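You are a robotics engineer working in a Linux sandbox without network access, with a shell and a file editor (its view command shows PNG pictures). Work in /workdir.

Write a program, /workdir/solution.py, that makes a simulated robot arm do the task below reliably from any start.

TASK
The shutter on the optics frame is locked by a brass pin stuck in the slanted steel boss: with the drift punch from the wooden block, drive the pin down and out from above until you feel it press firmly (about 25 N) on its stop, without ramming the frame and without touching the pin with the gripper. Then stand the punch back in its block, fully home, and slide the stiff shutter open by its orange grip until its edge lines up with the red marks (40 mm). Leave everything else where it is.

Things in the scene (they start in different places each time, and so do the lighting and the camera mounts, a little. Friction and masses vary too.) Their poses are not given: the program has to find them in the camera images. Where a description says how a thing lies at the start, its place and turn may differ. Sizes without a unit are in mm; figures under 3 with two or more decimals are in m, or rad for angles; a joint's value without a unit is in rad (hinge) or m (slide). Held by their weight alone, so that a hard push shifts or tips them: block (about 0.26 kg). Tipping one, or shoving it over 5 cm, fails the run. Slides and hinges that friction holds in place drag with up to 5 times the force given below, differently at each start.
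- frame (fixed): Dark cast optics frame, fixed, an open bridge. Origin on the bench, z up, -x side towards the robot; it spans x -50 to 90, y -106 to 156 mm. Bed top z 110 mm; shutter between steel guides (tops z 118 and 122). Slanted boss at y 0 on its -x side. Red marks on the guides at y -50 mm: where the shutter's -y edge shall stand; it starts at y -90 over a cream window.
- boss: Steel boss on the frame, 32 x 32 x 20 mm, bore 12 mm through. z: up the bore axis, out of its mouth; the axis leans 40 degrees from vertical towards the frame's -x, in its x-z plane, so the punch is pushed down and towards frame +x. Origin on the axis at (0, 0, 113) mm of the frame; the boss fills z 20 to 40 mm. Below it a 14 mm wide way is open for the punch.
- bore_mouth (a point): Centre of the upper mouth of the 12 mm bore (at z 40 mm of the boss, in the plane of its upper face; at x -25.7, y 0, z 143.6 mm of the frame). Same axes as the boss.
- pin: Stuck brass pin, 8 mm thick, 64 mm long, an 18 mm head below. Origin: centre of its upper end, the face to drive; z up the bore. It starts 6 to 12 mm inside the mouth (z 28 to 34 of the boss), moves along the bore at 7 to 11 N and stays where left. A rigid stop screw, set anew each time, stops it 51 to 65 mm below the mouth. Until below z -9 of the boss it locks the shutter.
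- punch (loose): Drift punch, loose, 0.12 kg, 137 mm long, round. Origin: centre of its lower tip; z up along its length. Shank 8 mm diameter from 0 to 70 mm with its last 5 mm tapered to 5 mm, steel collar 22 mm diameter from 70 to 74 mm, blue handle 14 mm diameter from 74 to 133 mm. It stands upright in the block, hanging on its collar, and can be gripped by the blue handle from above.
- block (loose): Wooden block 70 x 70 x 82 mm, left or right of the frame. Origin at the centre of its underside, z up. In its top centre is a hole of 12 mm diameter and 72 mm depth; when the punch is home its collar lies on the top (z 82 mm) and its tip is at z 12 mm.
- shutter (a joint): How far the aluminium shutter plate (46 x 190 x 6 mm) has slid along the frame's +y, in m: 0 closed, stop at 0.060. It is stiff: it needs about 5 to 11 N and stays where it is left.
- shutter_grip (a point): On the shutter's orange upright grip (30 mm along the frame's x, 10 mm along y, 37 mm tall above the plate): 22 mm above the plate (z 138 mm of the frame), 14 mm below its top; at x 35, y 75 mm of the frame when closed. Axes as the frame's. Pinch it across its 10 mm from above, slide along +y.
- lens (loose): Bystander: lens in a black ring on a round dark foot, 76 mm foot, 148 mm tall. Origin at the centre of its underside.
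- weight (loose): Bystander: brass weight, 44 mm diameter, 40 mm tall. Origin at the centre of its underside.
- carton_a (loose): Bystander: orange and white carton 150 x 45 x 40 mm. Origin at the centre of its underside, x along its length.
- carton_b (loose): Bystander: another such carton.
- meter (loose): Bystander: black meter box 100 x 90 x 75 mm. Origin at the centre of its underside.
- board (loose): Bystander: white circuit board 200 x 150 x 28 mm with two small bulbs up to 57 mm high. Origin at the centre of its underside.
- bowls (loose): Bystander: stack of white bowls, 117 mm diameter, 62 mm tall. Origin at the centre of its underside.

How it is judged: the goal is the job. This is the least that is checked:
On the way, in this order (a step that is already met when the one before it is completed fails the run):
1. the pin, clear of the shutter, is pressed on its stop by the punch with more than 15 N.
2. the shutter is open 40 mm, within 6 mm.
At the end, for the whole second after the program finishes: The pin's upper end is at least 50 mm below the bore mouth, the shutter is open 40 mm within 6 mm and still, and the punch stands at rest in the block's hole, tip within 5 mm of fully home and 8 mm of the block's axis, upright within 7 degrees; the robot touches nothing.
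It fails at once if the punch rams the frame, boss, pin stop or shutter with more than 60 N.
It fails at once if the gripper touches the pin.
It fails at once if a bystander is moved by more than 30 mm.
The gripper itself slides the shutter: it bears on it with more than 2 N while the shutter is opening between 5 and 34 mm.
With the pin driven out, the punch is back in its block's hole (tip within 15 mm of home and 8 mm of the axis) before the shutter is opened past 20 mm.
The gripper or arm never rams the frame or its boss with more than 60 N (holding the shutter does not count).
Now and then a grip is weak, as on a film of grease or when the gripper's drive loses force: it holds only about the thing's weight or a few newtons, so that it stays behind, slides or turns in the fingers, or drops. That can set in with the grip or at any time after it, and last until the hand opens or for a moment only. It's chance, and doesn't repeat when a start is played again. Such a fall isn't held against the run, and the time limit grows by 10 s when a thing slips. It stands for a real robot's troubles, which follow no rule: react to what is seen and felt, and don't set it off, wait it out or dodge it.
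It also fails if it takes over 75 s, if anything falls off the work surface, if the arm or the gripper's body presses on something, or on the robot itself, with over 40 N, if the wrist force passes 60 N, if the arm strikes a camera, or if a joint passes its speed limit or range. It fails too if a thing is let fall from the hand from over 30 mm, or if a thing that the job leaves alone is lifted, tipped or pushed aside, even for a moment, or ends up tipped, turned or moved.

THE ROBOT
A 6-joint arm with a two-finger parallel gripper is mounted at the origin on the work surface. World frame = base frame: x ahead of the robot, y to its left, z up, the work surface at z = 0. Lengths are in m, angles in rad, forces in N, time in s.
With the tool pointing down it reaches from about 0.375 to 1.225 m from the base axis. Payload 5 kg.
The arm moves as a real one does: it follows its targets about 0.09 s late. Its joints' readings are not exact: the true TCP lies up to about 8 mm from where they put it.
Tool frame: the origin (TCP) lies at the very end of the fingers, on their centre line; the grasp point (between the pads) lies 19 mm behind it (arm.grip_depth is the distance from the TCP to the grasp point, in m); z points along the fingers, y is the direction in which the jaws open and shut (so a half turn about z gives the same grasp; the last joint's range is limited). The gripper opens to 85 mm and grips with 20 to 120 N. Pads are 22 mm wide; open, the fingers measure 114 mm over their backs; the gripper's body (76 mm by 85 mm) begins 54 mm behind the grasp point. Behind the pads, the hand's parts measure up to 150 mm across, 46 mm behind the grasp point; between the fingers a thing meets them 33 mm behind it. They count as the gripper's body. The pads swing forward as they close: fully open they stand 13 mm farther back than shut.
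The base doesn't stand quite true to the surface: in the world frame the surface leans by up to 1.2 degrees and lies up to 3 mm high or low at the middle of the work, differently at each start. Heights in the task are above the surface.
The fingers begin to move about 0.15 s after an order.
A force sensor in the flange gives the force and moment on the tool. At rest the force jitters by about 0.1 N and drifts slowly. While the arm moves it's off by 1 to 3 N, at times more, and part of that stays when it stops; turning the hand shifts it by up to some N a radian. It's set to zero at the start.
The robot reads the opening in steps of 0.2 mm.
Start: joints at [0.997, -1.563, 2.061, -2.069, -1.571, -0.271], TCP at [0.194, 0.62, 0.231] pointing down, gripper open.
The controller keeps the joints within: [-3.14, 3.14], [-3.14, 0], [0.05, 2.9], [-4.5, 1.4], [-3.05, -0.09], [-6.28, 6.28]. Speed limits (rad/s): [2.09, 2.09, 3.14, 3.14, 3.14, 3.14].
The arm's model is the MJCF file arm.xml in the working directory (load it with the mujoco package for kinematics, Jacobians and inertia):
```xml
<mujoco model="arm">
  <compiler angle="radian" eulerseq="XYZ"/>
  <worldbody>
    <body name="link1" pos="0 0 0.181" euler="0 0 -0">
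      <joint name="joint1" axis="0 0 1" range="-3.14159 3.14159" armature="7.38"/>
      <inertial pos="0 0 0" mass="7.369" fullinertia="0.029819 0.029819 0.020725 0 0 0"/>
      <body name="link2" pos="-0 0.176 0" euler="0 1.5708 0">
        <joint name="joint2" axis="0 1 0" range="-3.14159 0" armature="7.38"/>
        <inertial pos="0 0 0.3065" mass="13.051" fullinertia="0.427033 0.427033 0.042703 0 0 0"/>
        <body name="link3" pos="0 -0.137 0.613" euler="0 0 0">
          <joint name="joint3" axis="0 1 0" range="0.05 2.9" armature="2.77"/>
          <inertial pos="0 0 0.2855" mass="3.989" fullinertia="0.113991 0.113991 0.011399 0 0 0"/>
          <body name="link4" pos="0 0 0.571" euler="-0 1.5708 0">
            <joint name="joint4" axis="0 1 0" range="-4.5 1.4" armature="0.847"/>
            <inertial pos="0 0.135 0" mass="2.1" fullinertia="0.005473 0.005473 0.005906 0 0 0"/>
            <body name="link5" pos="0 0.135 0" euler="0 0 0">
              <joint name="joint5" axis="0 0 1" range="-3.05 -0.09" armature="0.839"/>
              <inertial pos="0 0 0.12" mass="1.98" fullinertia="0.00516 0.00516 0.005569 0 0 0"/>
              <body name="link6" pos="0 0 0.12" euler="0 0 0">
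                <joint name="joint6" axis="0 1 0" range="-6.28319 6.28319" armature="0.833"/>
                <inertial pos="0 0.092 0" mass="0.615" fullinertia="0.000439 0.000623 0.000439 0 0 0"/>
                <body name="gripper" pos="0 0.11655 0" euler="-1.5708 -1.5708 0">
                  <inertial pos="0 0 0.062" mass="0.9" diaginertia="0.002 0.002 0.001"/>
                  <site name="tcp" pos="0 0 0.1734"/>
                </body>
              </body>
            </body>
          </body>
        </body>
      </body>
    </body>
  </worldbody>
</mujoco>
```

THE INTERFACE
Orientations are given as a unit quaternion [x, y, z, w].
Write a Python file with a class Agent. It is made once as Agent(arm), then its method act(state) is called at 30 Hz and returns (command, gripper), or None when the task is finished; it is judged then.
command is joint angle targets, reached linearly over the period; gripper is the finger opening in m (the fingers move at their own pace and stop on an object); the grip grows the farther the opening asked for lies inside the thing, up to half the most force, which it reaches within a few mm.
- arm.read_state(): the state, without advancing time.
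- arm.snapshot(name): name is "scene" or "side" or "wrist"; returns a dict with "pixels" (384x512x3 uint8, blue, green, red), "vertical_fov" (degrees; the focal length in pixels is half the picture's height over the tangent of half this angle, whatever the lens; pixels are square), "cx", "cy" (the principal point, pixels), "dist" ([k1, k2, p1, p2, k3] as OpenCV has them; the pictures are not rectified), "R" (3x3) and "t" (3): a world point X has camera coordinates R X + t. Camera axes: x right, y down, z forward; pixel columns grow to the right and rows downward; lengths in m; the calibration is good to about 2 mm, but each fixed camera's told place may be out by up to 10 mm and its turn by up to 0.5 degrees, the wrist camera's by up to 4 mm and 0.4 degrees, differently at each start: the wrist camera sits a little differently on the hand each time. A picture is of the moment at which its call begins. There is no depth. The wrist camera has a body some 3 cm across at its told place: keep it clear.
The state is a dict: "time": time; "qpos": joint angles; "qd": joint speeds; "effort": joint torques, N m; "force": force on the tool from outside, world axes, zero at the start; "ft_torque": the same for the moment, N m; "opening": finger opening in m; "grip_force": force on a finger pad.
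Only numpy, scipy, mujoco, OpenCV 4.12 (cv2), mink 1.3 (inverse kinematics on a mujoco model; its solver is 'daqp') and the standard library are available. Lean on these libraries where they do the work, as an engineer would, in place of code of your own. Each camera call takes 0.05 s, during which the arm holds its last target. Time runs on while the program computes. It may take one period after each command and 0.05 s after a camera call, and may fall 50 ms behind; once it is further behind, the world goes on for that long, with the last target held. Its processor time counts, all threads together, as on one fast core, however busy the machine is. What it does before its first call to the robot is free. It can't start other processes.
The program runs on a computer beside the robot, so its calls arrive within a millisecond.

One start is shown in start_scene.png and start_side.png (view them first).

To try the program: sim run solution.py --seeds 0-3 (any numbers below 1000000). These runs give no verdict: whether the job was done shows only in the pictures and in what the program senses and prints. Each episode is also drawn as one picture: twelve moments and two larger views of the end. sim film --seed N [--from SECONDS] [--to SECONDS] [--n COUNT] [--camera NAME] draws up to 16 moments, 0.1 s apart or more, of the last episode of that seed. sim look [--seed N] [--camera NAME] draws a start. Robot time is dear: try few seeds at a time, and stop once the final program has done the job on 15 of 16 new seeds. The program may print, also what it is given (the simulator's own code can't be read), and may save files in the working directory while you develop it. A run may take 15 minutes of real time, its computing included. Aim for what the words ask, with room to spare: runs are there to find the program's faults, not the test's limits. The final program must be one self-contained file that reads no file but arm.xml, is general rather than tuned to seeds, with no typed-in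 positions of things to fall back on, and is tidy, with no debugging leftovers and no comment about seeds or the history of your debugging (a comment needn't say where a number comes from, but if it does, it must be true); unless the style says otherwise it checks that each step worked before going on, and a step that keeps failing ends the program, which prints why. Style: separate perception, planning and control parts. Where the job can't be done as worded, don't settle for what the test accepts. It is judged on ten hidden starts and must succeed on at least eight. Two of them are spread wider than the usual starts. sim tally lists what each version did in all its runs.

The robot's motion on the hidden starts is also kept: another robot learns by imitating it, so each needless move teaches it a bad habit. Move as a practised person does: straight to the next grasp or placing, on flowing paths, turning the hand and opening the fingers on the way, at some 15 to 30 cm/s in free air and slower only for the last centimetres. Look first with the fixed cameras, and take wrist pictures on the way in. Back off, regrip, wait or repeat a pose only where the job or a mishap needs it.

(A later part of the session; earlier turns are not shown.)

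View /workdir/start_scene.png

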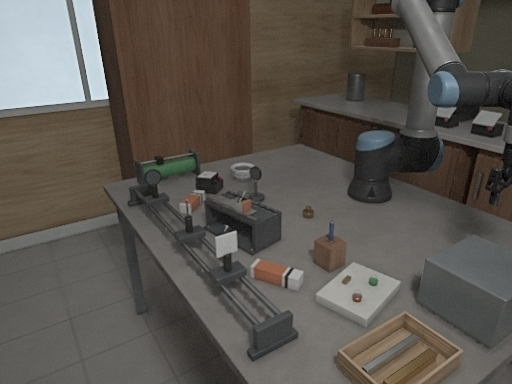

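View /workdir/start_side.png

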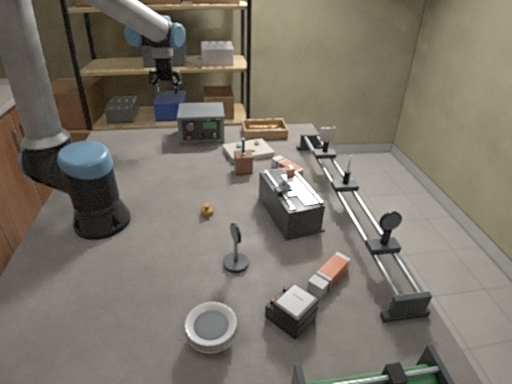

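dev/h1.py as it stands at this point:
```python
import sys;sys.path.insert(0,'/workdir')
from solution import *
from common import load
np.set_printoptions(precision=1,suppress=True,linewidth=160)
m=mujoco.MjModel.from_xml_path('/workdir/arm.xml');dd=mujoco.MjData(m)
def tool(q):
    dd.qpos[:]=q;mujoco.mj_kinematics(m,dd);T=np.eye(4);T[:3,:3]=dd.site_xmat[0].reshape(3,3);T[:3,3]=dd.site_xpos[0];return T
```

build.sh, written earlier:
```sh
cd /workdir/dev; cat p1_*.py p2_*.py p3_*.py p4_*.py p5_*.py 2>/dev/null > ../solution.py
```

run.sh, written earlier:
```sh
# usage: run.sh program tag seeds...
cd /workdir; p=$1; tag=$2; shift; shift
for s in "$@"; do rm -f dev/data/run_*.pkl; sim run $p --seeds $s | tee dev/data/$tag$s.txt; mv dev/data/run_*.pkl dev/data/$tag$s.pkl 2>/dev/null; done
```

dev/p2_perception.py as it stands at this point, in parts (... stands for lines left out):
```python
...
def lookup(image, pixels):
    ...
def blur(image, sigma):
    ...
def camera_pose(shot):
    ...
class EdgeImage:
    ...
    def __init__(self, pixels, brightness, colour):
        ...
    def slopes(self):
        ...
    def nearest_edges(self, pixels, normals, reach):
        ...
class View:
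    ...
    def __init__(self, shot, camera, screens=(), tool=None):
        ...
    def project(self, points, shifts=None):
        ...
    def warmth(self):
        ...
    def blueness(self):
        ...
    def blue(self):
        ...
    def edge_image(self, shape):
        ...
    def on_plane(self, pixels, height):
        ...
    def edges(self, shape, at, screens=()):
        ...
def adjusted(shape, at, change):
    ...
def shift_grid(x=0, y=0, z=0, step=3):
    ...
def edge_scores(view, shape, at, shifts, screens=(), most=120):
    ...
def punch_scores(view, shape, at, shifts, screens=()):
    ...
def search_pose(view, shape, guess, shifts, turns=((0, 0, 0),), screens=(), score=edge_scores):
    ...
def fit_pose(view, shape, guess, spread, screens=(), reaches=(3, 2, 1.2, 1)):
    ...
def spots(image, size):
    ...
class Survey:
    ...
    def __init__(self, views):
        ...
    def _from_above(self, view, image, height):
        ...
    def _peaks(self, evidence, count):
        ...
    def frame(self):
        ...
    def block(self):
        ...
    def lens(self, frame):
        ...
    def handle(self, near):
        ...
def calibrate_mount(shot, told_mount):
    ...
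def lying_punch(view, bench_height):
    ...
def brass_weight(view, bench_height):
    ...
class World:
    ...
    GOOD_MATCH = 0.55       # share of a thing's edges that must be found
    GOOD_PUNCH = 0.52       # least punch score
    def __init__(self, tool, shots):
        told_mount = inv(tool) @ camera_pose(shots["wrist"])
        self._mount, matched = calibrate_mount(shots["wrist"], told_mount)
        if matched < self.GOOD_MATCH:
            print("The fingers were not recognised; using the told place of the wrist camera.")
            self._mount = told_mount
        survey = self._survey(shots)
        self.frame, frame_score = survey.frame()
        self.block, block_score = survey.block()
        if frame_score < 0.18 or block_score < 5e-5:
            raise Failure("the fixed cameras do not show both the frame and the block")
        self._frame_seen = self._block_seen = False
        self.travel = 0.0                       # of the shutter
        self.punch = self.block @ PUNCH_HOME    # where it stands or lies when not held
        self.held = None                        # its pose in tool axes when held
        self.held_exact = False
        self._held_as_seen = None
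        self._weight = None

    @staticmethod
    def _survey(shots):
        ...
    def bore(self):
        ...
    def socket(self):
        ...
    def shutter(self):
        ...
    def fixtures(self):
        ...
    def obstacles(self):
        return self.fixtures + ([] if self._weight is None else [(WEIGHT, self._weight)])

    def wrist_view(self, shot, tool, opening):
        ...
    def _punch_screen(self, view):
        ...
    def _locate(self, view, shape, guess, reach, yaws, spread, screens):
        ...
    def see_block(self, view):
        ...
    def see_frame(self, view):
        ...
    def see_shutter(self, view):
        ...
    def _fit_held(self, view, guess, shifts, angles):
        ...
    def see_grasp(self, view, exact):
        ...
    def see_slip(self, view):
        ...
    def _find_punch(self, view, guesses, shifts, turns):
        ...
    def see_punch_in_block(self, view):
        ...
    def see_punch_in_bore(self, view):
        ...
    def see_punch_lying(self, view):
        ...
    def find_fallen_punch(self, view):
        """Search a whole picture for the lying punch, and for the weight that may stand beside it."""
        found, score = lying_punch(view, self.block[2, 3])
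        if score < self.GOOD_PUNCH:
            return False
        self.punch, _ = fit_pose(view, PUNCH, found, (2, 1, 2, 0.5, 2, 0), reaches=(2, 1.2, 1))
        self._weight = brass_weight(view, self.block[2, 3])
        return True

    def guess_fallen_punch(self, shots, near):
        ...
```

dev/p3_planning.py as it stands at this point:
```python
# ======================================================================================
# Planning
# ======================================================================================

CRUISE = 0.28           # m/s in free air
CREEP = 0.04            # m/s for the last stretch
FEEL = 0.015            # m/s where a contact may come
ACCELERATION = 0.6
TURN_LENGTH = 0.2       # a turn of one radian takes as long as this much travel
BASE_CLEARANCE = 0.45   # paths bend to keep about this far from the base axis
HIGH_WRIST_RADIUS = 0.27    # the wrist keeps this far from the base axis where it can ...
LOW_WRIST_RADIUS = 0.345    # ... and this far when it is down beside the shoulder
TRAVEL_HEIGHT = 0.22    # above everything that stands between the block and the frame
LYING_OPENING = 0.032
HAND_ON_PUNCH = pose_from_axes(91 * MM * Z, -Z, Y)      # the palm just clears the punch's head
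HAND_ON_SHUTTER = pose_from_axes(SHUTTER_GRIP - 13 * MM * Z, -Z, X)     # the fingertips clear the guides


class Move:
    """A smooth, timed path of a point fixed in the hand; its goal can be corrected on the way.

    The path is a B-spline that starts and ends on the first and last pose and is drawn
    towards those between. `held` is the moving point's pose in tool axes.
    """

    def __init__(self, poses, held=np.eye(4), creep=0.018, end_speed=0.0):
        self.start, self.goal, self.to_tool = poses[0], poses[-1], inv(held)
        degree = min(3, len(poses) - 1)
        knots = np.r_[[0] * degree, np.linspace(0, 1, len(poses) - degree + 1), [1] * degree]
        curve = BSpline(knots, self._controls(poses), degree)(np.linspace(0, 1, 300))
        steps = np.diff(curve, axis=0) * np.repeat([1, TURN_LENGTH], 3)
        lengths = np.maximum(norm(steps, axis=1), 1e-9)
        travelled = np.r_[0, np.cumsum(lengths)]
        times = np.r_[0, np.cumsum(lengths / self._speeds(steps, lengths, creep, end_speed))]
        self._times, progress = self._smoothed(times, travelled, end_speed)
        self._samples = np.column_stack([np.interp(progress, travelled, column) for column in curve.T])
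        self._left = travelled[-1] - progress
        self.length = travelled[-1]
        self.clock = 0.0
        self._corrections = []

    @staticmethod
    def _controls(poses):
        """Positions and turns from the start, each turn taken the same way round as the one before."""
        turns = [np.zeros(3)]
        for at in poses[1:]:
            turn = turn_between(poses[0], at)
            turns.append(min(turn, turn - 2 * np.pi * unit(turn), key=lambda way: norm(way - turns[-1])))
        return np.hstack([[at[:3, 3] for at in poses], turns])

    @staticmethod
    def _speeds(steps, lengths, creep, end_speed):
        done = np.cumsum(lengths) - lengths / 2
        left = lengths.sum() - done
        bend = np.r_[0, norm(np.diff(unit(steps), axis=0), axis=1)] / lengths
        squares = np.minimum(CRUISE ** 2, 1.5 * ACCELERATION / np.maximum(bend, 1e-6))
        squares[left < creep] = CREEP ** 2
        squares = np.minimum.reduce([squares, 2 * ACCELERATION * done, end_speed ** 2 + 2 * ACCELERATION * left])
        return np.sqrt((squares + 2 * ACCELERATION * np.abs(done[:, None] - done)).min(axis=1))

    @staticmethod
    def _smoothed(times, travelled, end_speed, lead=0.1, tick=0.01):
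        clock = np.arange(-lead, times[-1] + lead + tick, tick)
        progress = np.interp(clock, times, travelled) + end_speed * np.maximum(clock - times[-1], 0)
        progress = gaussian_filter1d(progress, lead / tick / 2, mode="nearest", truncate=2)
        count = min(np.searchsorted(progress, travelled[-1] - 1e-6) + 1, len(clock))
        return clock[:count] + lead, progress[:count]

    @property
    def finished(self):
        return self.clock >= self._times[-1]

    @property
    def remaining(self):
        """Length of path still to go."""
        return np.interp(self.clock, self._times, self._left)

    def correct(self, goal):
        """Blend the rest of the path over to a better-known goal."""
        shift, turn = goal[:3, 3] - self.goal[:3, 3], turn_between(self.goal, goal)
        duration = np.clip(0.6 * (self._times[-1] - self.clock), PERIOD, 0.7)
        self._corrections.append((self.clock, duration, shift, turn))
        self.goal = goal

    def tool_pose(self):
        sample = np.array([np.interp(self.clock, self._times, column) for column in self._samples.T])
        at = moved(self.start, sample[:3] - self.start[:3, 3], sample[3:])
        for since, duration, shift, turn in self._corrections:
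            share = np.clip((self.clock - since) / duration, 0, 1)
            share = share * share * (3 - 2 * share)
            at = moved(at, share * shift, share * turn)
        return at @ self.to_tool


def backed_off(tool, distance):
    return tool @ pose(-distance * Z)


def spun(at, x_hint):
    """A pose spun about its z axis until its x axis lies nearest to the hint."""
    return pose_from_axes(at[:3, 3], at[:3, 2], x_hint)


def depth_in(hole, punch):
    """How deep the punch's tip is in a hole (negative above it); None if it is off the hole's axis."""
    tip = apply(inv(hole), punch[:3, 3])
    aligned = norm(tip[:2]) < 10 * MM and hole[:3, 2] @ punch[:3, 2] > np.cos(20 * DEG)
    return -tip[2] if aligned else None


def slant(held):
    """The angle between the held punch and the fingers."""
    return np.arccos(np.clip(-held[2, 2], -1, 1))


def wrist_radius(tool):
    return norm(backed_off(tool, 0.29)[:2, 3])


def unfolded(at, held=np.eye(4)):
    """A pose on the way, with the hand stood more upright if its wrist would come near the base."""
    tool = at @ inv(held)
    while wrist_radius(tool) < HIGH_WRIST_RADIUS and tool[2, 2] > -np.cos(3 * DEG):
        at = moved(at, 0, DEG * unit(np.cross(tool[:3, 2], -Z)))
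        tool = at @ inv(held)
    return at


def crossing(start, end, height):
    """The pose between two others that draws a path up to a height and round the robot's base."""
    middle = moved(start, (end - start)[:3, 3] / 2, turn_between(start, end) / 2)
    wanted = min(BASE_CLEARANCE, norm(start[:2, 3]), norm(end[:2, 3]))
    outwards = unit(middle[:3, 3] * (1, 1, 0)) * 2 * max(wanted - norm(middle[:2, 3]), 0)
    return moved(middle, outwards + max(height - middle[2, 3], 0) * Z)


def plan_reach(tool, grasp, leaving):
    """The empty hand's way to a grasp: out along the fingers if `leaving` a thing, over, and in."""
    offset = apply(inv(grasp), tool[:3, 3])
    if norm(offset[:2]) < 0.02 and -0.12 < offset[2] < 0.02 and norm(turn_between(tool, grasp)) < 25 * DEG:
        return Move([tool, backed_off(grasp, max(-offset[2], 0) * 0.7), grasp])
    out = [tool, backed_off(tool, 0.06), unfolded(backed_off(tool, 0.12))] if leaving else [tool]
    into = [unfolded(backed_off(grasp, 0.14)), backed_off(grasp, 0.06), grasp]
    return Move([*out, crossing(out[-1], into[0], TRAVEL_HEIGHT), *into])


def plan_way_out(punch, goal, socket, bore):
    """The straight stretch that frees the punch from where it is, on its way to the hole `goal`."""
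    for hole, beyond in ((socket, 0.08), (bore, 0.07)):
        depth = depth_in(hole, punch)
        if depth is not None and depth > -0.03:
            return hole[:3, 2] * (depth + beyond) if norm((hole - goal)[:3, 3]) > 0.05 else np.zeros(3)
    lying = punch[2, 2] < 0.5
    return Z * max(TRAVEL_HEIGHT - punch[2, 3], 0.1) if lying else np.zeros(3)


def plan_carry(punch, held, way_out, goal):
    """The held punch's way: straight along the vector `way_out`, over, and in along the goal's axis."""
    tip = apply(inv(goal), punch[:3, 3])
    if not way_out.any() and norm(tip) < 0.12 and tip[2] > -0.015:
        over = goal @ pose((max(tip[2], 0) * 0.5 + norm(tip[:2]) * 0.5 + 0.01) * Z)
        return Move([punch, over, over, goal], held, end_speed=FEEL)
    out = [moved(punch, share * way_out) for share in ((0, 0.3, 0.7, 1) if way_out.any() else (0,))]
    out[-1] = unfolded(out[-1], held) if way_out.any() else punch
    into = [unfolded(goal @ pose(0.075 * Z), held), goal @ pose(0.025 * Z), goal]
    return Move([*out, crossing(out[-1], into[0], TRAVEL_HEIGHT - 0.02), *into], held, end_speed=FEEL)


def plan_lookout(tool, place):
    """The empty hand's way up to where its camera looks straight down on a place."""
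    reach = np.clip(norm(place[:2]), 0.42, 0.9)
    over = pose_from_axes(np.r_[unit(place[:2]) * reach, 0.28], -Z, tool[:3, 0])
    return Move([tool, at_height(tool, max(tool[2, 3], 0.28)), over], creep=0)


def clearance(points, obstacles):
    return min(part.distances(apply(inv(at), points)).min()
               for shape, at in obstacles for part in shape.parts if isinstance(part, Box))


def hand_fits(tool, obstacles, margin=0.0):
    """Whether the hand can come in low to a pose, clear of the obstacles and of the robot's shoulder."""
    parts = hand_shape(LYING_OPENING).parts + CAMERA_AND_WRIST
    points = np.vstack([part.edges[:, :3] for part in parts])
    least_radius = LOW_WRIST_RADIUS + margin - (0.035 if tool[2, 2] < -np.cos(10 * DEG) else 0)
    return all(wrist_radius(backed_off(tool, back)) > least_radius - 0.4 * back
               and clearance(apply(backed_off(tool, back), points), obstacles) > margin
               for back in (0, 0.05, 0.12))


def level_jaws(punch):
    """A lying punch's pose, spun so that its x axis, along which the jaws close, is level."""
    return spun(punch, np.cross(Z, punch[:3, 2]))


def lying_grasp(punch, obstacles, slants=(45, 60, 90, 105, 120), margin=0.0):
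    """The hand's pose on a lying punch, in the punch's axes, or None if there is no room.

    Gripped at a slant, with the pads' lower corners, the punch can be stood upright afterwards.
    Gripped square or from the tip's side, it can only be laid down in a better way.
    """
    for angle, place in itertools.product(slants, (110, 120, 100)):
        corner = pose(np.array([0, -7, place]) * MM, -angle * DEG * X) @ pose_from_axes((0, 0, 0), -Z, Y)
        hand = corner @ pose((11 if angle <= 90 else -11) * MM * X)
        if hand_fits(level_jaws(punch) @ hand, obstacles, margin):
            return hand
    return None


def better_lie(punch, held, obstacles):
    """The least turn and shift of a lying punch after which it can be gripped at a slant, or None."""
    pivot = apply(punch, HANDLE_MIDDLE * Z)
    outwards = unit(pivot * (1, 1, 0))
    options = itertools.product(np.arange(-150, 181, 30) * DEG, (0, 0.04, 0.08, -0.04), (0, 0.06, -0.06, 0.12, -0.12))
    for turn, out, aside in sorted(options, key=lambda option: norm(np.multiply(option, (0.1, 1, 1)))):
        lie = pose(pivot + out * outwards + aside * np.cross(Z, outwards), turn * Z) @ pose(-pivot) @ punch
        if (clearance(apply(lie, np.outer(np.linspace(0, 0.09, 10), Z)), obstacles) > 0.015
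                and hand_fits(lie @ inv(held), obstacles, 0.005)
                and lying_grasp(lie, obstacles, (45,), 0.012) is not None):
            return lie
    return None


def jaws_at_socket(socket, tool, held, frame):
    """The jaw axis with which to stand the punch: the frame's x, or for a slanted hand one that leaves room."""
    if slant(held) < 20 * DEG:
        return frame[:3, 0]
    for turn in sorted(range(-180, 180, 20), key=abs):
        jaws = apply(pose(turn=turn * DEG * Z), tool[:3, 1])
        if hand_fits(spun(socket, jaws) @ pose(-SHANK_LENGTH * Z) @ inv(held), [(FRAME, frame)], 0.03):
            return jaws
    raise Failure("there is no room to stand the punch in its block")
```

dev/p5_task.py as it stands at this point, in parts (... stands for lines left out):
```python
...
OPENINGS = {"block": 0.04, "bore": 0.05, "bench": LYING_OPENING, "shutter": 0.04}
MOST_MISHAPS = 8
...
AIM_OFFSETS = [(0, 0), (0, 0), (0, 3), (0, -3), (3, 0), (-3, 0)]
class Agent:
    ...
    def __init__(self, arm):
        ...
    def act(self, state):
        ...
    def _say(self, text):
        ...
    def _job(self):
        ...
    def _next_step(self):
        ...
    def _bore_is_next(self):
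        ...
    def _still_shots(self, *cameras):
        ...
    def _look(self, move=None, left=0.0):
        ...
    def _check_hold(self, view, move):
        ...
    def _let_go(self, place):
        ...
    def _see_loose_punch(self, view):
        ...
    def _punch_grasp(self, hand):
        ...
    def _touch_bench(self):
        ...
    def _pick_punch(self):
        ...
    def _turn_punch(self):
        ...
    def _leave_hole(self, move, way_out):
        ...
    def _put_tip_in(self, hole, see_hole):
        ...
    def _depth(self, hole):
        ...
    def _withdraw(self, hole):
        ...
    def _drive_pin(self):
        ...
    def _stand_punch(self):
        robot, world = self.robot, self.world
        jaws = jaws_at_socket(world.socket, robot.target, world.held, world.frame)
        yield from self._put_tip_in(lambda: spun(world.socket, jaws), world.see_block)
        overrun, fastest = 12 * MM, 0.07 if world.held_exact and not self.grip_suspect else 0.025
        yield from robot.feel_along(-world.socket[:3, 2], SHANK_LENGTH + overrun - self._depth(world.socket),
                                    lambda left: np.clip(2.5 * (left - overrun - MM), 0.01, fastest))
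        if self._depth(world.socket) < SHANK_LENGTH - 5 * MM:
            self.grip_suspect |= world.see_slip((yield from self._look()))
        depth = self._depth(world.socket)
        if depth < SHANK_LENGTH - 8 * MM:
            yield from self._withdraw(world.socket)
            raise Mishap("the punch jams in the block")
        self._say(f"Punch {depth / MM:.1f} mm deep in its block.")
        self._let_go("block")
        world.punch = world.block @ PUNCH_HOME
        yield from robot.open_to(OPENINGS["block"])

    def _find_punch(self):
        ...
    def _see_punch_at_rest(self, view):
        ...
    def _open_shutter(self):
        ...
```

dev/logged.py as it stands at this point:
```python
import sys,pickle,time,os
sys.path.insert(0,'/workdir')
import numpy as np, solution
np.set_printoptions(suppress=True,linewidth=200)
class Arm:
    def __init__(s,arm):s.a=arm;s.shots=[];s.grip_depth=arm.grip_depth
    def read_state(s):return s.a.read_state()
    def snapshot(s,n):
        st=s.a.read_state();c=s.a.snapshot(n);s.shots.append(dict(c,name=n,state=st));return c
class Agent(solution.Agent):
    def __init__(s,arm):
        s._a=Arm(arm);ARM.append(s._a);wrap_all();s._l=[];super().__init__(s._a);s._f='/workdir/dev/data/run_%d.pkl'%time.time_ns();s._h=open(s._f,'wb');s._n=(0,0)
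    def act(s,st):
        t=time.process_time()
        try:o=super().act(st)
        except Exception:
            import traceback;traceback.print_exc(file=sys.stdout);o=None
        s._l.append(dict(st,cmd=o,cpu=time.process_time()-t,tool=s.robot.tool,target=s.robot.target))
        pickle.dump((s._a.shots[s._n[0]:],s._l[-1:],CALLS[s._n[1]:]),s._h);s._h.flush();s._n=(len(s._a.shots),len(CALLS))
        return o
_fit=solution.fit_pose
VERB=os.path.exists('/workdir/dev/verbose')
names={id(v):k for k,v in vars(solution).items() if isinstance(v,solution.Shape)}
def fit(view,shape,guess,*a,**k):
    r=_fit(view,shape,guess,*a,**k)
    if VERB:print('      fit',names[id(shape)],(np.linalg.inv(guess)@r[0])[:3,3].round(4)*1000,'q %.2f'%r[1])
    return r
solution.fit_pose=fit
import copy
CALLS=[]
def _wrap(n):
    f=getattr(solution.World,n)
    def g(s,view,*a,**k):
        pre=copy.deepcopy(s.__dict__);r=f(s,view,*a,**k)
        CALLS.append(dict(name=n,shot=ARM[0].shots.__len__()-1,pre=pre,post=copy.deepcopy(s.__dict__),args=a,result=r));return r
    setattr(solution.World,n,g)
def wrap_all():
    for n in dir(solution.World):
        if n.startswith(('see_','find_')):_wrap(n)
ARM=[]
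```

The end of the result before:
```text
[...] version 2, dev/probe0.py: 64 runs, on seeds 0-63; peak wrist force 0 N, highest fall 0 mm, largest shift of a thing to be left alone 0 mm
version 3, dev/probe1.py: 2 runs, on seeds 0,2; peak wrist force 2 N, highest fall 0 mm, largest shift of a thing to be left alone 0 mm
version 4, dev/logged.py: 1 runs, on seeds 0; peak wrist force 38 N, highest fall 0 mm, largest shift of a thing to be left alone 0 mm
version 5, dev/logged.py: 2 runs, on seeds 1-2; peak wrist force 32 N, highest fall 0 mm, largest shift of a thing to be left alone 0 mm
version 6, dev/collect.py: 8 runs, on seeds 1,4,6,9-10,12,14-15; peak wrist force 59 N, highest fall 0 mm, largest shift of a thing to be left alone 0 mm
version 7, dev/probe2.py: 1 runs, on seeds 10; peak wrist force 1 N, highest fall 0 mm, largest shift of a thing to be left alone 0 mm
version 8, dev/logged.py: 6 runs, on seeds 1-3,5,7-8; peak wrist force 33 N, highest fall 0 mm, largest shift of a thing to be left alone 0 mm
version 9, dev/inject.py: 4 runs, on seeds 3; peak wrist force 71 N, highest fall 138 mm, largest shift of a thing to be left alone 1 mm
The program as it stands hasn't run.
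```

```bash
cd /workdir && sed -n 112,210p dev/p2_perception.py; cat dev/hist.py dev/shots.py dev/plot.py dev/t14.py dev/rp.py
```

View /workdir/start_scene.png

```text
        seen &= norm(along, axis=1) > 0.2 * self.focal * MM / norm(world - self.eye, axis=1)
        lifted = world + 3 * MM * unit(self.eye - world)        # a thing may rest on a screen
        for other, other_at in [(shape, at), *self.screens, *screens]:
            to_other = inv(other_at)
            points, origin = apply(to_other, (world if other is shape else lifted)[seen]), apply(to_other, self.eye)
            seen[seen] = ~np.any([part.hides(points, origin) for part in other.parts], axis=0)
        return rows[seen, :3], pixels[seen], unit(along[seen])[:, ::-1] * (1, -1)


def adjusted(shape, at, change):
    """A shape's pose after a shift and a turn (six numbers, its own axes) about its centre."""
    centre = np.array(shape.centre) * MM
    return at @ pose(centre + change[:3], change[3:]) @ pose(-centre)


def shift_grid(x=0, y=0, z=0, step=3):
    """All shifts within plus or minus x, y and z mm."""
    spans = [np.arange(-(reach // step), reach // step + 1) * step * MM for reach in (x, y, z)]
    return np.stack(np.meshgrid(*spans), axis=-1).reshape(-1, 3)


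def edge_scores(view, shape, at, shifts, screens=(), most=120):
    """How well the shape's edges lie on picture edges, for each shift (its own axes) of a pose."""
    points, _, normals = view.edges(shape, at, screens)
    if len(points) < 8:
        return np.zeros(len(shifts))
    chosen = np.linspace(0, len(points) - 1, min(most, len(points))).astype(int)
    points, (nx, ny) = points[chosen], normals[chosen].T
    slopes = lookup(view.edge_image(shape).slopes, view.project(apply(at, points), shifts @ at[:3, :3].T))
    return np.einsum("spk,pk->s", slopes, np.column_stack([nx * nx - ny * ny, 2 * nx * ny])) / len(points)


def punch_scores(view, shape, at, shifts, screens=()):
    """Edge scores, plus how well the blue in the picture starts and ends where the handle would."""
    radius, height, weight = HANDLE_COLOURS.T
    points = np.outer(radius, unit(apply(inv(at), view.eye) * (1, 1, 0))) + np.outer(height, Z)
    blue = lookup(view.blue, view.project(apply(at, points * MM), shifts @ at[:3, :3].T))
    return edge_scores(view, shape, at, shifts, screens, most=90) + blue @ weight


def search_pose(view, shape, guess, shifts, turns=((0, 0, 0),), screens=(), score=edge_scores):
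    """The best-matching pose on a grid of shifts and turns, and its score."""
    options = []
    for turn in turns:
        turned = adjusted(shape, guess, np.r_[0, 0, 0, turn])
        scores = score(view, shape, turned, shifts, screens)
        options.append((turned @ pose(shifts[scores.argmax()]), scores.max()))
    return max(options, key=lambda option: option[1])


def fit_pose(view, shape, guess, spread, screens=(), reaches=(3, 2, 1.2, 1)):
    """Pull a shape's edges onto the picture's; returns the pose and the share of edges matched.

    `spread` says how far the guess may be out: mm along, and degrees about, the shape's axes.
    """
    prior = np.diag((np.maximum(spread, 1e-3) * np.repeat([MM, DEG], 3)) ** -2.0)
    points, _, normals = view.edges(shape, guess, screens)
    if len(points) < 8:
        return guess, 0.0
    change = np.zeros(6)
    for reach in reaches:
        at = adjusted(shape, guess, change)
        world = apply(at, points)
        pixels = view.project(world)
        rates = np.column_stack([((view.project(world + axis * MM) - pixels) * normals).sum(axis=1) / MM
                                 for axis in at[:3, :3].T])
        jacobian = np.hstack([rates, np.cross(points - np.array(shape.centre) * MM, rates)])
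        offsets, clearness = view.edge_image(shape).nearest_edges(pixels, normals, reach)
        step = np.zeros(6)
        for _ in range(4):
            weights = clearness / (1 + ((offsets - jacobian @ step) / (0.5 * reach)) ** 2)
            weighted = jacobian.T * weights
            step = np.linalg.solve(weighted @ jacobian + prior, weighted @ offsets - prior @ change)
        change += step
    matched = (np.abs(offsets - jacobian @ step) < 1.2) & (clearness > 0)
    return adjusted(shape, guess, change), matched.mean()


def spots(image, size):
    """How much each pixel stands out from its surroundings, widened by a pixel."""
    return cv2.dilate(blur(image, size) - blur(image, 3.3 * size), np.ones((3, 3))).clip(0, 0.04)


class Survey:
    """Finds things on the bench with the fixed cameras, to a centimetre or two."""

    def __init__(self, views):
        self.views = views
        self.grid = np.stack(np.meshgrid(np.arange(0.1, 1.0, 0.005), np.arange(-0.7, 0.7, 0.005)), axis=-1)

    def _from_above(self, view, image, height):
        return lookup(image, view.project(np.dstack([self.grid, np.full(self.grid.shape[:2], height)])))

    def _peaks(self, evidence, count):
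        evidence = blur(evidence, 1)
        for _ in range(count):
            place = self.grid[np.unravel_index(evidence.argmax(), evidence.shape)]
            yield np.r_[place, 0], evidence.max()
            evidence = evidence * (norm(self.grid - place, axis=2) > 0.04)
from rp import *
D=run(sys.argv[1]);O=[]
for c in D['calls']:
    a,b=c['pre'],c['post'];t=D['shots'][c['shot']]['state']['time'];w,v=view(D,c);n=c['name']
    s='%5.2f #%d %-16s %s'%(t,c['shot'],n,c['result'])
    if n=='see_block':s+=' %s tilt %s'%(((b['block']-a['block'])@BLOCK_MOUTH)[:3,3]/MM,b['block'][:2,2]/DEG)
    if n in('see_frame','see_shutter'):s+=' %s %s travel %.1f'%(((b['frame']-a['frame'])@MOUTH)[:3,3]/MM,turn_between(a['frame'],b['frame'])/DEG,b['travel']/MM)
    if n in('see_grasp','see_slip'):
        s+=' held %s %.1f seen %s'%(b['held'][:3,3]/MM,b['held'][0,2]/DEG,b['_held_as_seen'][:3,3]/MM)
        O.append(draw(v,[(PUNCH,v.tool@b['_held_as_seen'],w.fixtures,(0,255,0))],apply(v.tool,[0,0,0]),75,3)[:,110:340]);cv2.putText(O[-1],'%.1f'%t,(5,18),0,.6,(0,255,255),2)
    if 'punch' in n:s+=' %s %s'%(b['punch'][:3,3]/MM,b['punch'][:3,2]/DEG)
    print(s)
L=D['log'];p=-1
print('grip',[(round(l['time'],2),round(l['grip_force']),round(l['opening']*1000,1)) for l,m in zip(L[1:],L) if abs(l['grip_force']-m['grip_force'])>5])
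print('cpu',sorted([round(l['cpu'],3) for l in L])[-8:])
grid(O,8,'a.png')
import pickle,cv2,sys,numpy as np
S=__import__('rp').run(sys.argv[1])['shots']
ks=[int(k) for k in sys.argv[2].split(',')] if len(sys.argv)>2 else range(3,len(S))
sc=float(sys.argv[3]) if len(sys.argv)>3 else 1;n=int(4/sc)
L=[]
for k in ks:
    im=cv2.resize(S[k]['pixels'],None,fx=sc,fy=sc,interpolation=cv2.INTER_CUBIC);cv2.putText(im,'%d t=%.2f'%(k,S[k]['state']['time']),(5,18),0,.6,(0,255,0),2);L.append(im)
while len(L)%n:L.append(0*L[0])
cv2.imwrite('/workdir/dev/a.png',np.vstack([np.hstack(L[i:i+n]) for i in range(0,len(L),n)]))
import pickle,sys,numpy as np,cv2
D=__import__('rp').run(sys.argv[1]);L=D['log'];t=np.array([l['time'] for l in L]);P=np.array([l['tool'][:3,3] for l in L])
v=np.r_[0,np.linalg.norm(np.diff(P,axis=0),axis=1)/np.diff(t)]
rows=[('speed .4',v/.4),('z .5',P[:,2]/.5),('force 60',np.array([np.linalg.norm(l['force']) for l in L])/60),('open .1',np.array([l['opening'] for l in L])/.1),('grip 80',np.array([l['grip_force'] for l in L])/80),('cpu .1',np.array([l['cpu'] for l in L])/.1)]
im=np.full((160*len(rows),1900,3),255,'u1');sx=1880/t[-1]
for s in range(int(t[-1])+1):cv2.line(im,(int(s*sx),0),(int(s*sx),2000),(225,225,225));cv2.putText(im,str(s),(int(s*sx),955),0,.4,0)
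for s in D['shots']:cv2.line(im,(int(s['state']['time']*sx),0),(int(s['state']['time']*sx),160),(0,180,0))
for i,(n,y) in enumerate(rows):
    cv2.polylines(im,[np.c_[t*sx,160*(i+1)-5-y.clip(0,1)*150].astype('i4')],False,(200,0,0));cv2.putText(im,n,(5,160*i+15),0,.5,0)
cv2.imwrite('/workdir/dev/b.png',im)
from h1 import *
E=[];R=[];O=[]
for i in range(64):
    d=load(i);M=inv(tool(d['state']['qpos']))@camera_pose(d['wrist'])
    M2,q=calibrate_mount(d['wrist'],M);E.append(np.r_[(M2-M)[:3,3]/MM,norm((M2-M)[:3,3])/MM,q*10])
    vs=[View(d[c],camera_pose(d[c])) for c in('scene','side')];S=Survey(vs);F,sf=S.frame();B,sb=S.block()
    rw=norm(apply(F@MOUTH,[0,0,.386])[:2])
    R.append(np.r_[F[:2,3]/MM,np.arctan2(F[1,0],F[0,0])/DEG,sf*100,B[:2,3]/MM,sb*1e5,apply(inv(F),B[:3,3])[:2]/MM,rw/MM])
    im=d['scene']['pixels'].copy();v=vs[0]
    for p in np.vstack([v.edges(BODY,F)[1],v.project(apply(B,[[0,0,z] for z in np.linspace(.08,.15,8)]))]):cv2.circle(im,tuple(np.round(p).astype(int)),0,(0,255,0),-1)
    O.append(im[140:290,170:420])
E=np.array(E);R=np.array(R)
print('mount',E.mean(0),E.std(0),E.min(0),E.max(0));print(R.min(0),R.max(0),sep='\n');print(np.sort(R[:,0]),np.sort(R[:,-1]),np.sort(abs(R[:,-2])),np.sort(R[:,-3]))
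cv2.imwrite('a.png',np.vstack([np.hstack(O[i*8:i*8+8]) for i in range(8)]))
from h1 import *
import pickle,copy
def run(tag):
    h=open(f'/workdir/dev/data/{tag}.pkl','rb');x=pickle.load(h)
    if isinstance(x,dict):return x
    D=dict(shots=[],log=[],calls=[])
    while True:
        for k,v in zip(D,x):D[k]+=v
        try:x=pickle.load(h)
        except Exception:return D
def world(st):
    w=World.__new__(World);w.__dict__.update(copy.deepcopy(st));return w
def view(D,c):
    w=world(c['pre']);s=D['shots'][c['shot']];return w,w.wrist_view(s,tool(s['state']['qpos']-BLUR_LAG*s['state']['qd']),s['state']['opening'])
def draw(v,items,centre,r=60,sc=4):
    u0=np.round(v.project(centre)).astype(int)-r;im=cv2.getRectSubPix(v.pixels.astype('u1'),(2*r,2*r),tuple(map(float,u0+r-.5)))
    im=cv2.resize(im,None,fx=sc,fy=sc,interpolation=cv2.INTER_CUBIC)
    for sh,at,scr,col in items:
        for p in v.edges(sh,at,scr)[1]:cv2.circle(im,tuple(np.round((p-u0+.5)*sc-.5).astype(int)),1,col,-1)
    return im
def grid(L,n,f):
    L=list(L)
    while len(L)%n:L.append(0*L[0])
    cv2.imwrite('/workdir/dev/'+f,np.vstack([np.hstack(L[i:i+n]) for i in range(0,len(L),n)]))
C=['c%d'%i for i in(1,4,6,9,10,12,14,15)]
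```

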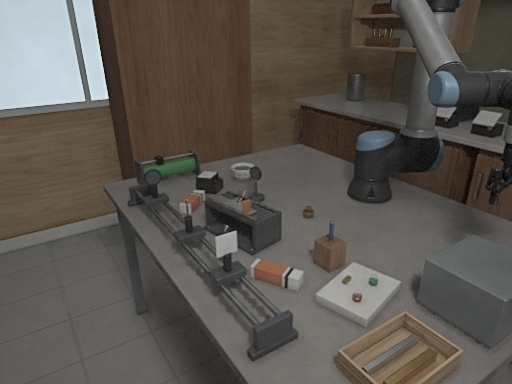

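```bash
cd /workdir && python - <<'E'
import re
p='dev/p2_perception.py';s=open(p).read()
s=s.replace("""        survey = self._survey(shots)
        self.frame, frame_score = survey.frame()
        self.block, block_score = survey.block()
""","""        self._first_shots = shots
        survey = self._survey(shots)
        self.frame, frame_score = survey.frame()
        self.block, block_score = survey.block()
""")
s=s.replace("""        self._weight = None

""","""        self._lens = self._weight = None        # only looked for when the punch has fallen

""")
s=s.replace("""        return self.fixtures + ([] if self._weight is None else [(WEIGHT, self._weight)])
""","""        return self.fixtures + self.bystanders

    @property
    def bystanders(self):
        return [(shape, at) for shape, at in ((LENS, self._lens), (WEIGHT, self._weight)) if at is not None]
""")
s=s.replace('''for the lying punch, and for the weight that may stand beside it."""''','''for the lying punch, and find what may stand in the way to it."""''')
s=s.replace("""        self._weight = brass_weight(view, self.block[2, 3])
""","""        self._weight = brass_weight(view, self.block[2, 3])
        if self._lens is None:
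            self._lens = self._survey(self._first_shots).lens(self.frame)
""")
open(p,'w').write(s)
p='dev/p3_planning.py';s=open(p).read()
s=s.replace('''def jaws_at_socket(socket, tool, held, frame):''','''def jaws_at_socket(socket, tool, held, frame, bystanders):''')
s=s.replace('''[(FRAME, frame)], 0.03):''','''[(FRAME, frame), *bystanders], 0.02):''')
open(p,'w').write(s)
p='dev/p5_task.py';s=open(p).read()
s=s.replace("world.held, world.frame)\n","world.held, world.frame, world.bystanders)\n")
open(p,'w').write(s)
p='dev/logged.py';s=open(p).read()
s=s.replace("copy.deepcopy(s.__dict__)","snap(s)").replace("CALLS=[]\n","CALLS=[]\ndef snap(s):return copy.deepcopy({k:v for k,v in s.__dict__.items() if k!='_first_shots'})\n")
open(p,'w').write(s)
E
sh dev/build.sh; cd dev; cat > t18.py <<'E'
from h1 import *
R=[]
for i in range(64):
    d=load(i);vs=[View(d[c],camera_pose(d[c])) for c in('scene','side')];S=Survey(vs);F,sf=S.frame();B,sb=S.block()
    R.append((round(norm(apply(F@MOUTH,[0,0,.386])[:2])/MM),i,(F[:2,3]/MM).round(),round(np.arctan2(F[1,0],F[0,0])/DEG),(B[:2,3]/MM).round()))
for r in sorted(R,key=lambda r:r[0])[:6]+sorted(R,key=lambda r:r[0])[-3:]:print(r)
E
python t18.py
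```

```text
(238, 56, array([ 489., -152.]), -15, array([375., 240.]))
(242, 55, array([511., -69.]), -9, array([ 345., -385.]))
(247, 22, array([503., -10.]), -15, array([355., 290.]))
(247, 26, array([517., -58.]), -9, array([410., 230.]))
(250, 47, array([ 482., -151.]), -3, array([375., 220.]))
(253, 37, array([525., -34.]), 0, array([ 405., -360.]))
(419, 58, array([687., -27.]), 6, array([490., 320.]))
(438, 35, array([ 658., -121.]), 15, array([ 495., -440.]))
(471, 39, array([ 682., -147.]), 15, array([510., 215.]))
```

```bash
cd /workdir/dev && sh run.sh dev/logged.py n 56 55 39 1
```

```text
seed 56: ran (24.97 s, 0.11 s of it while the program computed)
  peaks (forces smoothed over 0.04 s; joint_speed as a share of its limit): {'wrist_N': 32.55, 'joint_speed': 0.55}
  printed:
      5.6 s  Punch gripped.
     11.9 s  Pin 52.3 mm deep, pressed with 24.8 N after a drag of 8.6 N.
     17.2 s  Punch 70.3 mm deep in its block.
     23.6 s  Shutter open 40.8 mm.
     23.6 s  Done.
seed 56 drawn, picture: /workdir/pics/film_90_56.png
1 run
seed 55: ran (27.49 s, 0.12 s of it while the program computed)
  peaks (forces smoothed over 0.04 s; joint_speed as a share of its limit): {'wrist_N': 32.21, 'joint_speed': 0.6}
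  printed:
      5.8 s  Punch gripped.
     14.1 s  Pin 66.7 mm deep, pressed with 24.5 N after a drag of 8.7 N.
     19.5 s  Punch 70.1 mm deep in its block.
     26.1 s  Shutter open 40.4 mm.
     26.1 s  Done.
seed 55 drawn, picture: /workdir/pics/film_91_55.png
1 run
seed 39: ran (23.76 s, 0.12 s of it while the program computed)
  peaks (forces smoothed over 0.04 s; joint_speed as a share of its limit): {'wrist_N': 28.01, 'joint_speed': 0.38}
  printed:
      3.8 s  Punch gripped.
     10.5 s  Pin 52.7 mm deep, pressed with 25.7 N after a drag of 8.5 N.
     16.1 s  Punch 70.4 mm deep in its block.
     22.4 s  Shutter open 40.5 mm.
     22.4 s  Done.
seed 39 drawn, picture: /workdir/pics/film_92_39.png
1 run
seed 1: ran (22.41 s, 0.11 s of it while the program computed)
  peaks (forces smoothed over 0.04 s; joint_speed as a share of its limit): {'wrist_N': 30.99, 'joint_speed': 0.63}
  printed:
      3.2 s  Punch gripped.
      9.8 s  Pin 54.9 mm deep, pressed with 25.2 N after a drag of 9.0 N.
     15.0 s  Punch 70.1 mm deep in its block.
     21.1 s  Shutter open 39.5 mm.
     21.1 s  Done.
seed 1 drawn, picture: /workdir/pics/film_93_1.png
1 run
```

View /workdir/pics/film_90_56.png

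```bash
cd /workdir/dev && python plot.py n55; python hist.py n55; cat selfc.py
```

View /workdir/dev/b.png

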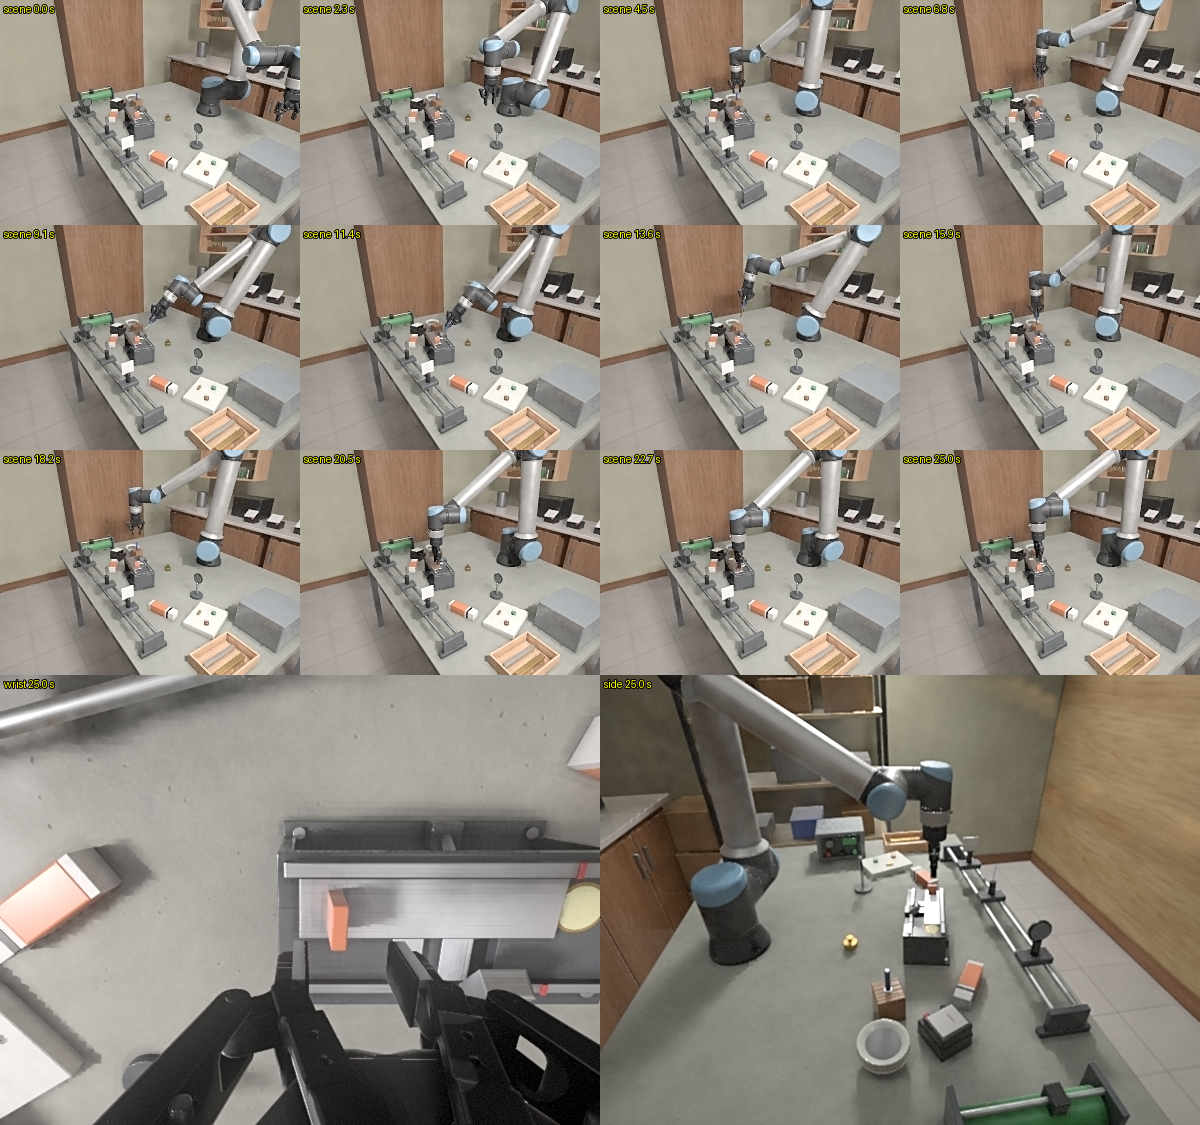

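```text
 4.41 #3 see_block        True [-1.4  9.   7. ] tilt [0.5 0.3]
 4.99 #4 see_block        True [-0.5 -0.5  1.9] tilt [0.4 0.3]
 5.78 #5 see_grasp        None held [ 0.1 -0.  91.1] -0.0 seen [-0.8  0.5 92.5]
 6.46 #6 see_slip         False held [ 0.1 -0.  91.1] -0.0 seen [-0.8  0.5 92.5]
 7.88 #7 see_slip         False held [ 0.1 -0.  91.1] -0.0 seen [-0.8  0.5 92.5]
 7.88 #7 see_frame        True [-0.7  2.7 -1.9] [-0.7  0.3 -0.4] travel 0.0
 8.46 #8 see_slip         False held [ 0.1 -0.  91.1] -0.0 seen [-0.8  0.5 92.5]
 8.46 #8 see_frame        True [ 1.1  2.5 -0.1] [-0.3 -0.3 -0.2] travel 0.0
14.14 #9 see_slip         False held [ 0.1 -0.  91.1] -0.0 seen [-0.8  0.5 92.5]
14.79 #10 see_slip         False held [ 0.1 -0.  91.1] -0.0 seen [-0.8  0.5 92.5]
16.24 #11 see_slip         False held [ 0.1 -0.  91.1] -0.0 seen [-0.8  0.5 92.5]
16.24 #11 see_block        True [ 0.6 -0.3 -0. ] tilt [0.5 0.3]
16.86 #12 see_slip         False held [ 0.1 -0.  91.1] -0.0 seen [-0.8  0.5 92.5]
16.86 #12 see_block        True [-0.7  0.1  0. ] tilt [0.4 0.4]
20.31 #13 see_punch_in_block True [ 342.5 -377.2   20.9] [ 0.4  0.4 57.3]
22.29 #14 see_frame        True [ 2.  -1.3  1.8] [ 0.1 -0.1  0.5] travel 0.0
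22.64 #15 see_frame        True [0.6 1.9 0.4] [ 0.3  0.1 -0.4] travel 0.0
24.66 #16 see_shutter      True [-0.1  0.1 -0.7] [ 0.  -0.  -0.1] travel 26.9
26.14 #17 see_shutter      True [ 0.6  0.  -0.2] [0.1 0.1 0. ] travel 40.4
grip [(5.74, 58, 12.6), (19.71, 4, 14.0), (23.76, 25, 9.3), (23.79, 63, 8.9), (25.21, 4, 10.3)]
cpu [0.051, 0.052, 0.053, 0.055, 0.059, 0.065, 0.075, 0.181]
from h1 import *
def armmodel():
    sp=mujoco.MjSpec.from_file('/workdir/arm.xml');C=mujoco.mjtGeom.mjGEOM_CAPSULE
    def cap(b,a,c,r):sp.body(b).add_geom(type=C,fromto=[*a,*c],size=[r,0,0])
    cap('link1',(0,0,-.18),(0,0,.03),.085);cap('link2',(0,-.13,0),(0,.03,0),.08);cap('link2',(0,0,0),(0,0,.6),.06)
    cap('link3',(0,0,0),(0,0,.57),.045);cap('link4',(0,-.03,0),(0,.13,0),.048);cap('link5',(0,0,-.03),(0,0,.13),.048);cap('link6',(0,-.02,0),(0,.11,0),.048)
    cap('gripper',(0,0,0),(0,0,.08),.048);cap('gripper',(0,-.055,.11),(0,.055,.11),.022);cap('gripper',(0,0,.1),(0,0,.16),.02);cap('gripper',(.079,-.023,.025),(.079,-.023,.03),.022)
    return sp.compile()
M=armmodel();Dd=mujoco.MjData(M)
pairs=[(a,b) for a in(0,1,2) for b in range(4,11)]+[(3,b) for b in range(7,11)]
def clear(q):
    Dd.qpos[:]=q;mujoco.mj_kinematics(M,Dd);d=[mujoco.mj_geomDistance(M,Dd,a,b,1.,None) for a,b in pairs];k=np.argmin(d);return d[k],pairs[k]
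Q0=np.array([0.997,-1.563,2.061,-2.069,-1.571,-0.271])
class Fake:
    def read_state(s):return dict(qpos=Q0,force=np.zeros(3),opening=.04,qd=np.zeros(6),time=0,grip_force=0)
def play(r,move):
    Q=[];E=[]
    for q,_ in r.follow(move):Q.append(q);E.append(norm((r._tool_at(q)-r.target)[:3,3]))
    Q=np.array(Q);c=[clear(q) for q in Q[::2]];k=np.argmin([x[0] for x in c])
    W=[norm(apply(r._tool_at(q),[0,0,-.29])[:2]) for q in Q]
    return 'T%.1f clr%4.0f%s rw%.0f v%.2f err%.0f q3 %.2f'%(len(Q)/30,c[k][0]/MM,c[k][1],min(W)/MM,(abs(np.diff(Q,axis=0))*30/JOINT_SPEEDS).max(),max(E)/MM,Q[:,2].max())
if __name__=='__main__':
  import os;os.chdir('/workdir')
  for fx,fy,yaw in((.58,0,0),(.54,0,0),(.52,0,0),(.5,0,0),(.48,0,0),(.46,0,0),(.48,.15,17),(.48,-.15,-17),(.72,0,0)):
    for b in((-.2,.24),(-.2,-.24),(-.08,-.35)):
        F=pose((fx,fy,0),yaw*DEG*Z);B=F@pose((*b,0));r=Robot(Fake());H=inv(HAND_ON_PUNCH);P=B@PUNCH_HOME;S=B@BLOCK_MOUTH;bore=F@MOUTH
        a=play(r,plan_reach(r.target,P@HAND_ON_PUNCH,False))
        c=play(r,plan_carry(P,H,plan_way_out(P,bore,S,bore),bore@pose(.005*Z)))
        play(r,Move([r.target,r.target@pose(.06*Z)]));P=r.target@H
        d=play(r,plan_carry(P,H,plan_way_out(P,S,S,bore),S@pose(.005*Z)))
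        print(fx,fy,b,'|',a[:30],'|',c,'|',d)
```

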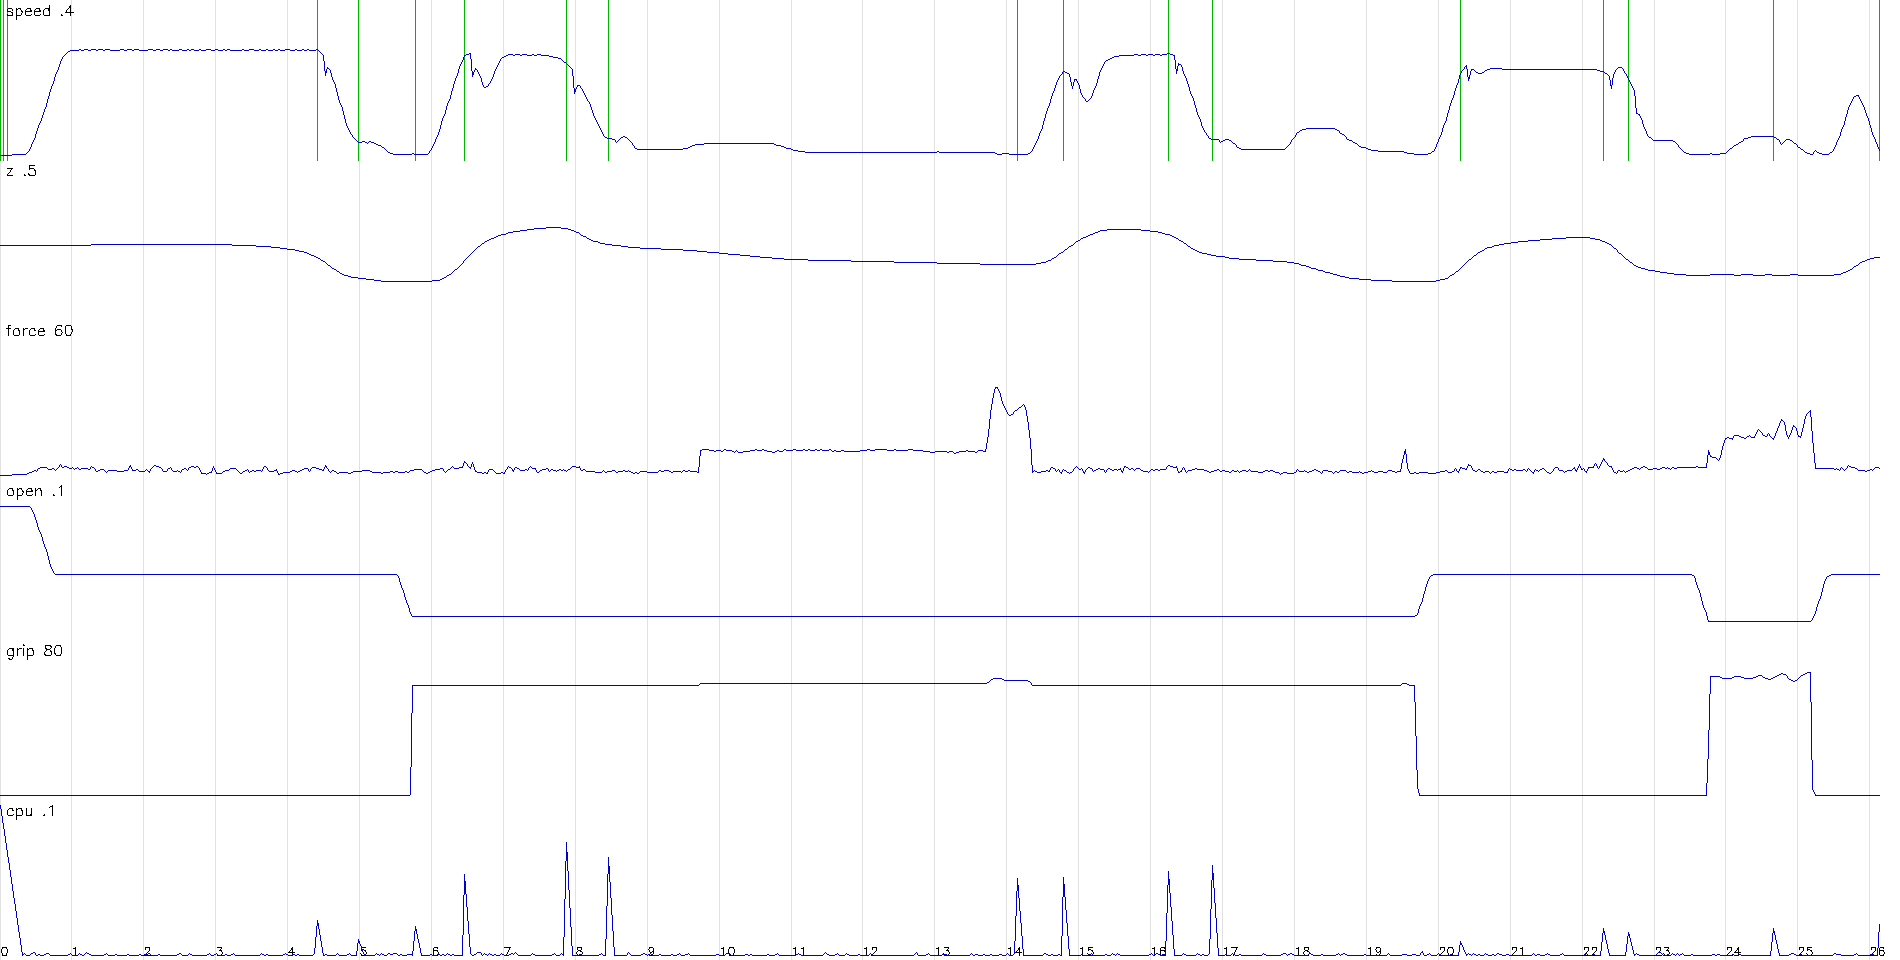

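```bash
cd /workdir/dev && cat > t19.py <<'E'
from rp import *
from selfc import clear
for t in sys.argv[1:]:
    D=run(t);b=D['calls'][-1]['post'];c=[clear(l['qpos']) for l in D['log'][::3]];k=np.argmin([x[0] for x in c])
    print(t,b['frame'][:3,3]/MM,np.arctan2(b['frame'][1,0],b['frame'][0,0])/DEG,b['block'][:3,3]/MM,c[k])
E
python t19.py n56 n55 n39 n1; cat probe0.py
echo '{"after":"Punch gripped","delay":1.3,"dur":0.4,"open":0.02}' > inject.json; sh run.sh dev/inject.py d 3
```

```text
n56 [585.6 -90.6   7.9] -13.364438379435335 [ 446.1 -356.4   10.6] (0.0949606927327638, (1, 5))
n55 [514.5 -64.8   8.3] -9.51929218530375 [ 342.4 -377.3    8.9] (0.034538295102404554, (1, 5))
n39 [ 684.8 -146.1   10.4] 16.04902341178612 [523.9 223.9  12.2] (0.12270798905077489, (3, 7))
n1 [514.8 110.5   7.3] 15.382009102656559 [374.3 349.6   8.4] (0.05064349191960163, (1, 5))
import pickle, time, os, numpy as np
class Agent:
    def __init__(s, arm):
        s.arm=arm
    def act(s, st):
        d={n:s.arm.snapshot(n) for n in ("scene","side","wrist")}
        d['state']=st
        k=len([f for f in os.listdir('/workdir/dev/data') if f.startswith('start')])
        pickle.dump(d,open('/workdir/dev/data/start_%d.pkl'%time.time_ns(),'wb'))
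        return None
seed 3: ran (34.71 s, 0.29 s of it while the program computed)
  peaks (forces smoothed over 0.04 s; joint_speed as a share of its limit): {'wrist_N': 9.27, 'joint_speed': 0.56}
  printed:
      3.5 s  Punch gripped.
      5.6 s  Mishap: the fingers closed on nothing.
      7.6 s  Punch found: bench.
     12.8 s  Punch gripped.
     18.0 s  Mishap: the punch jams in the block.
     20.2 s  Mishap: the punch jams in the block.
     22.5 s  Mishap: the punch jams in the block.
     24.7 s  Mishap: the punch jams in the block.
     26.9 s  Mishap: the punch jams in the block.
     29.1 s  Mishap: the punch jams in the block.
     31.3 s  Mishap: the punch jams in the block.
     33.4 s  Giving up: too many mishaps, the last: the punch jams in the block.
seed 3 drawn, picture: /workdir/pics/film_94_3.png
1 run
```

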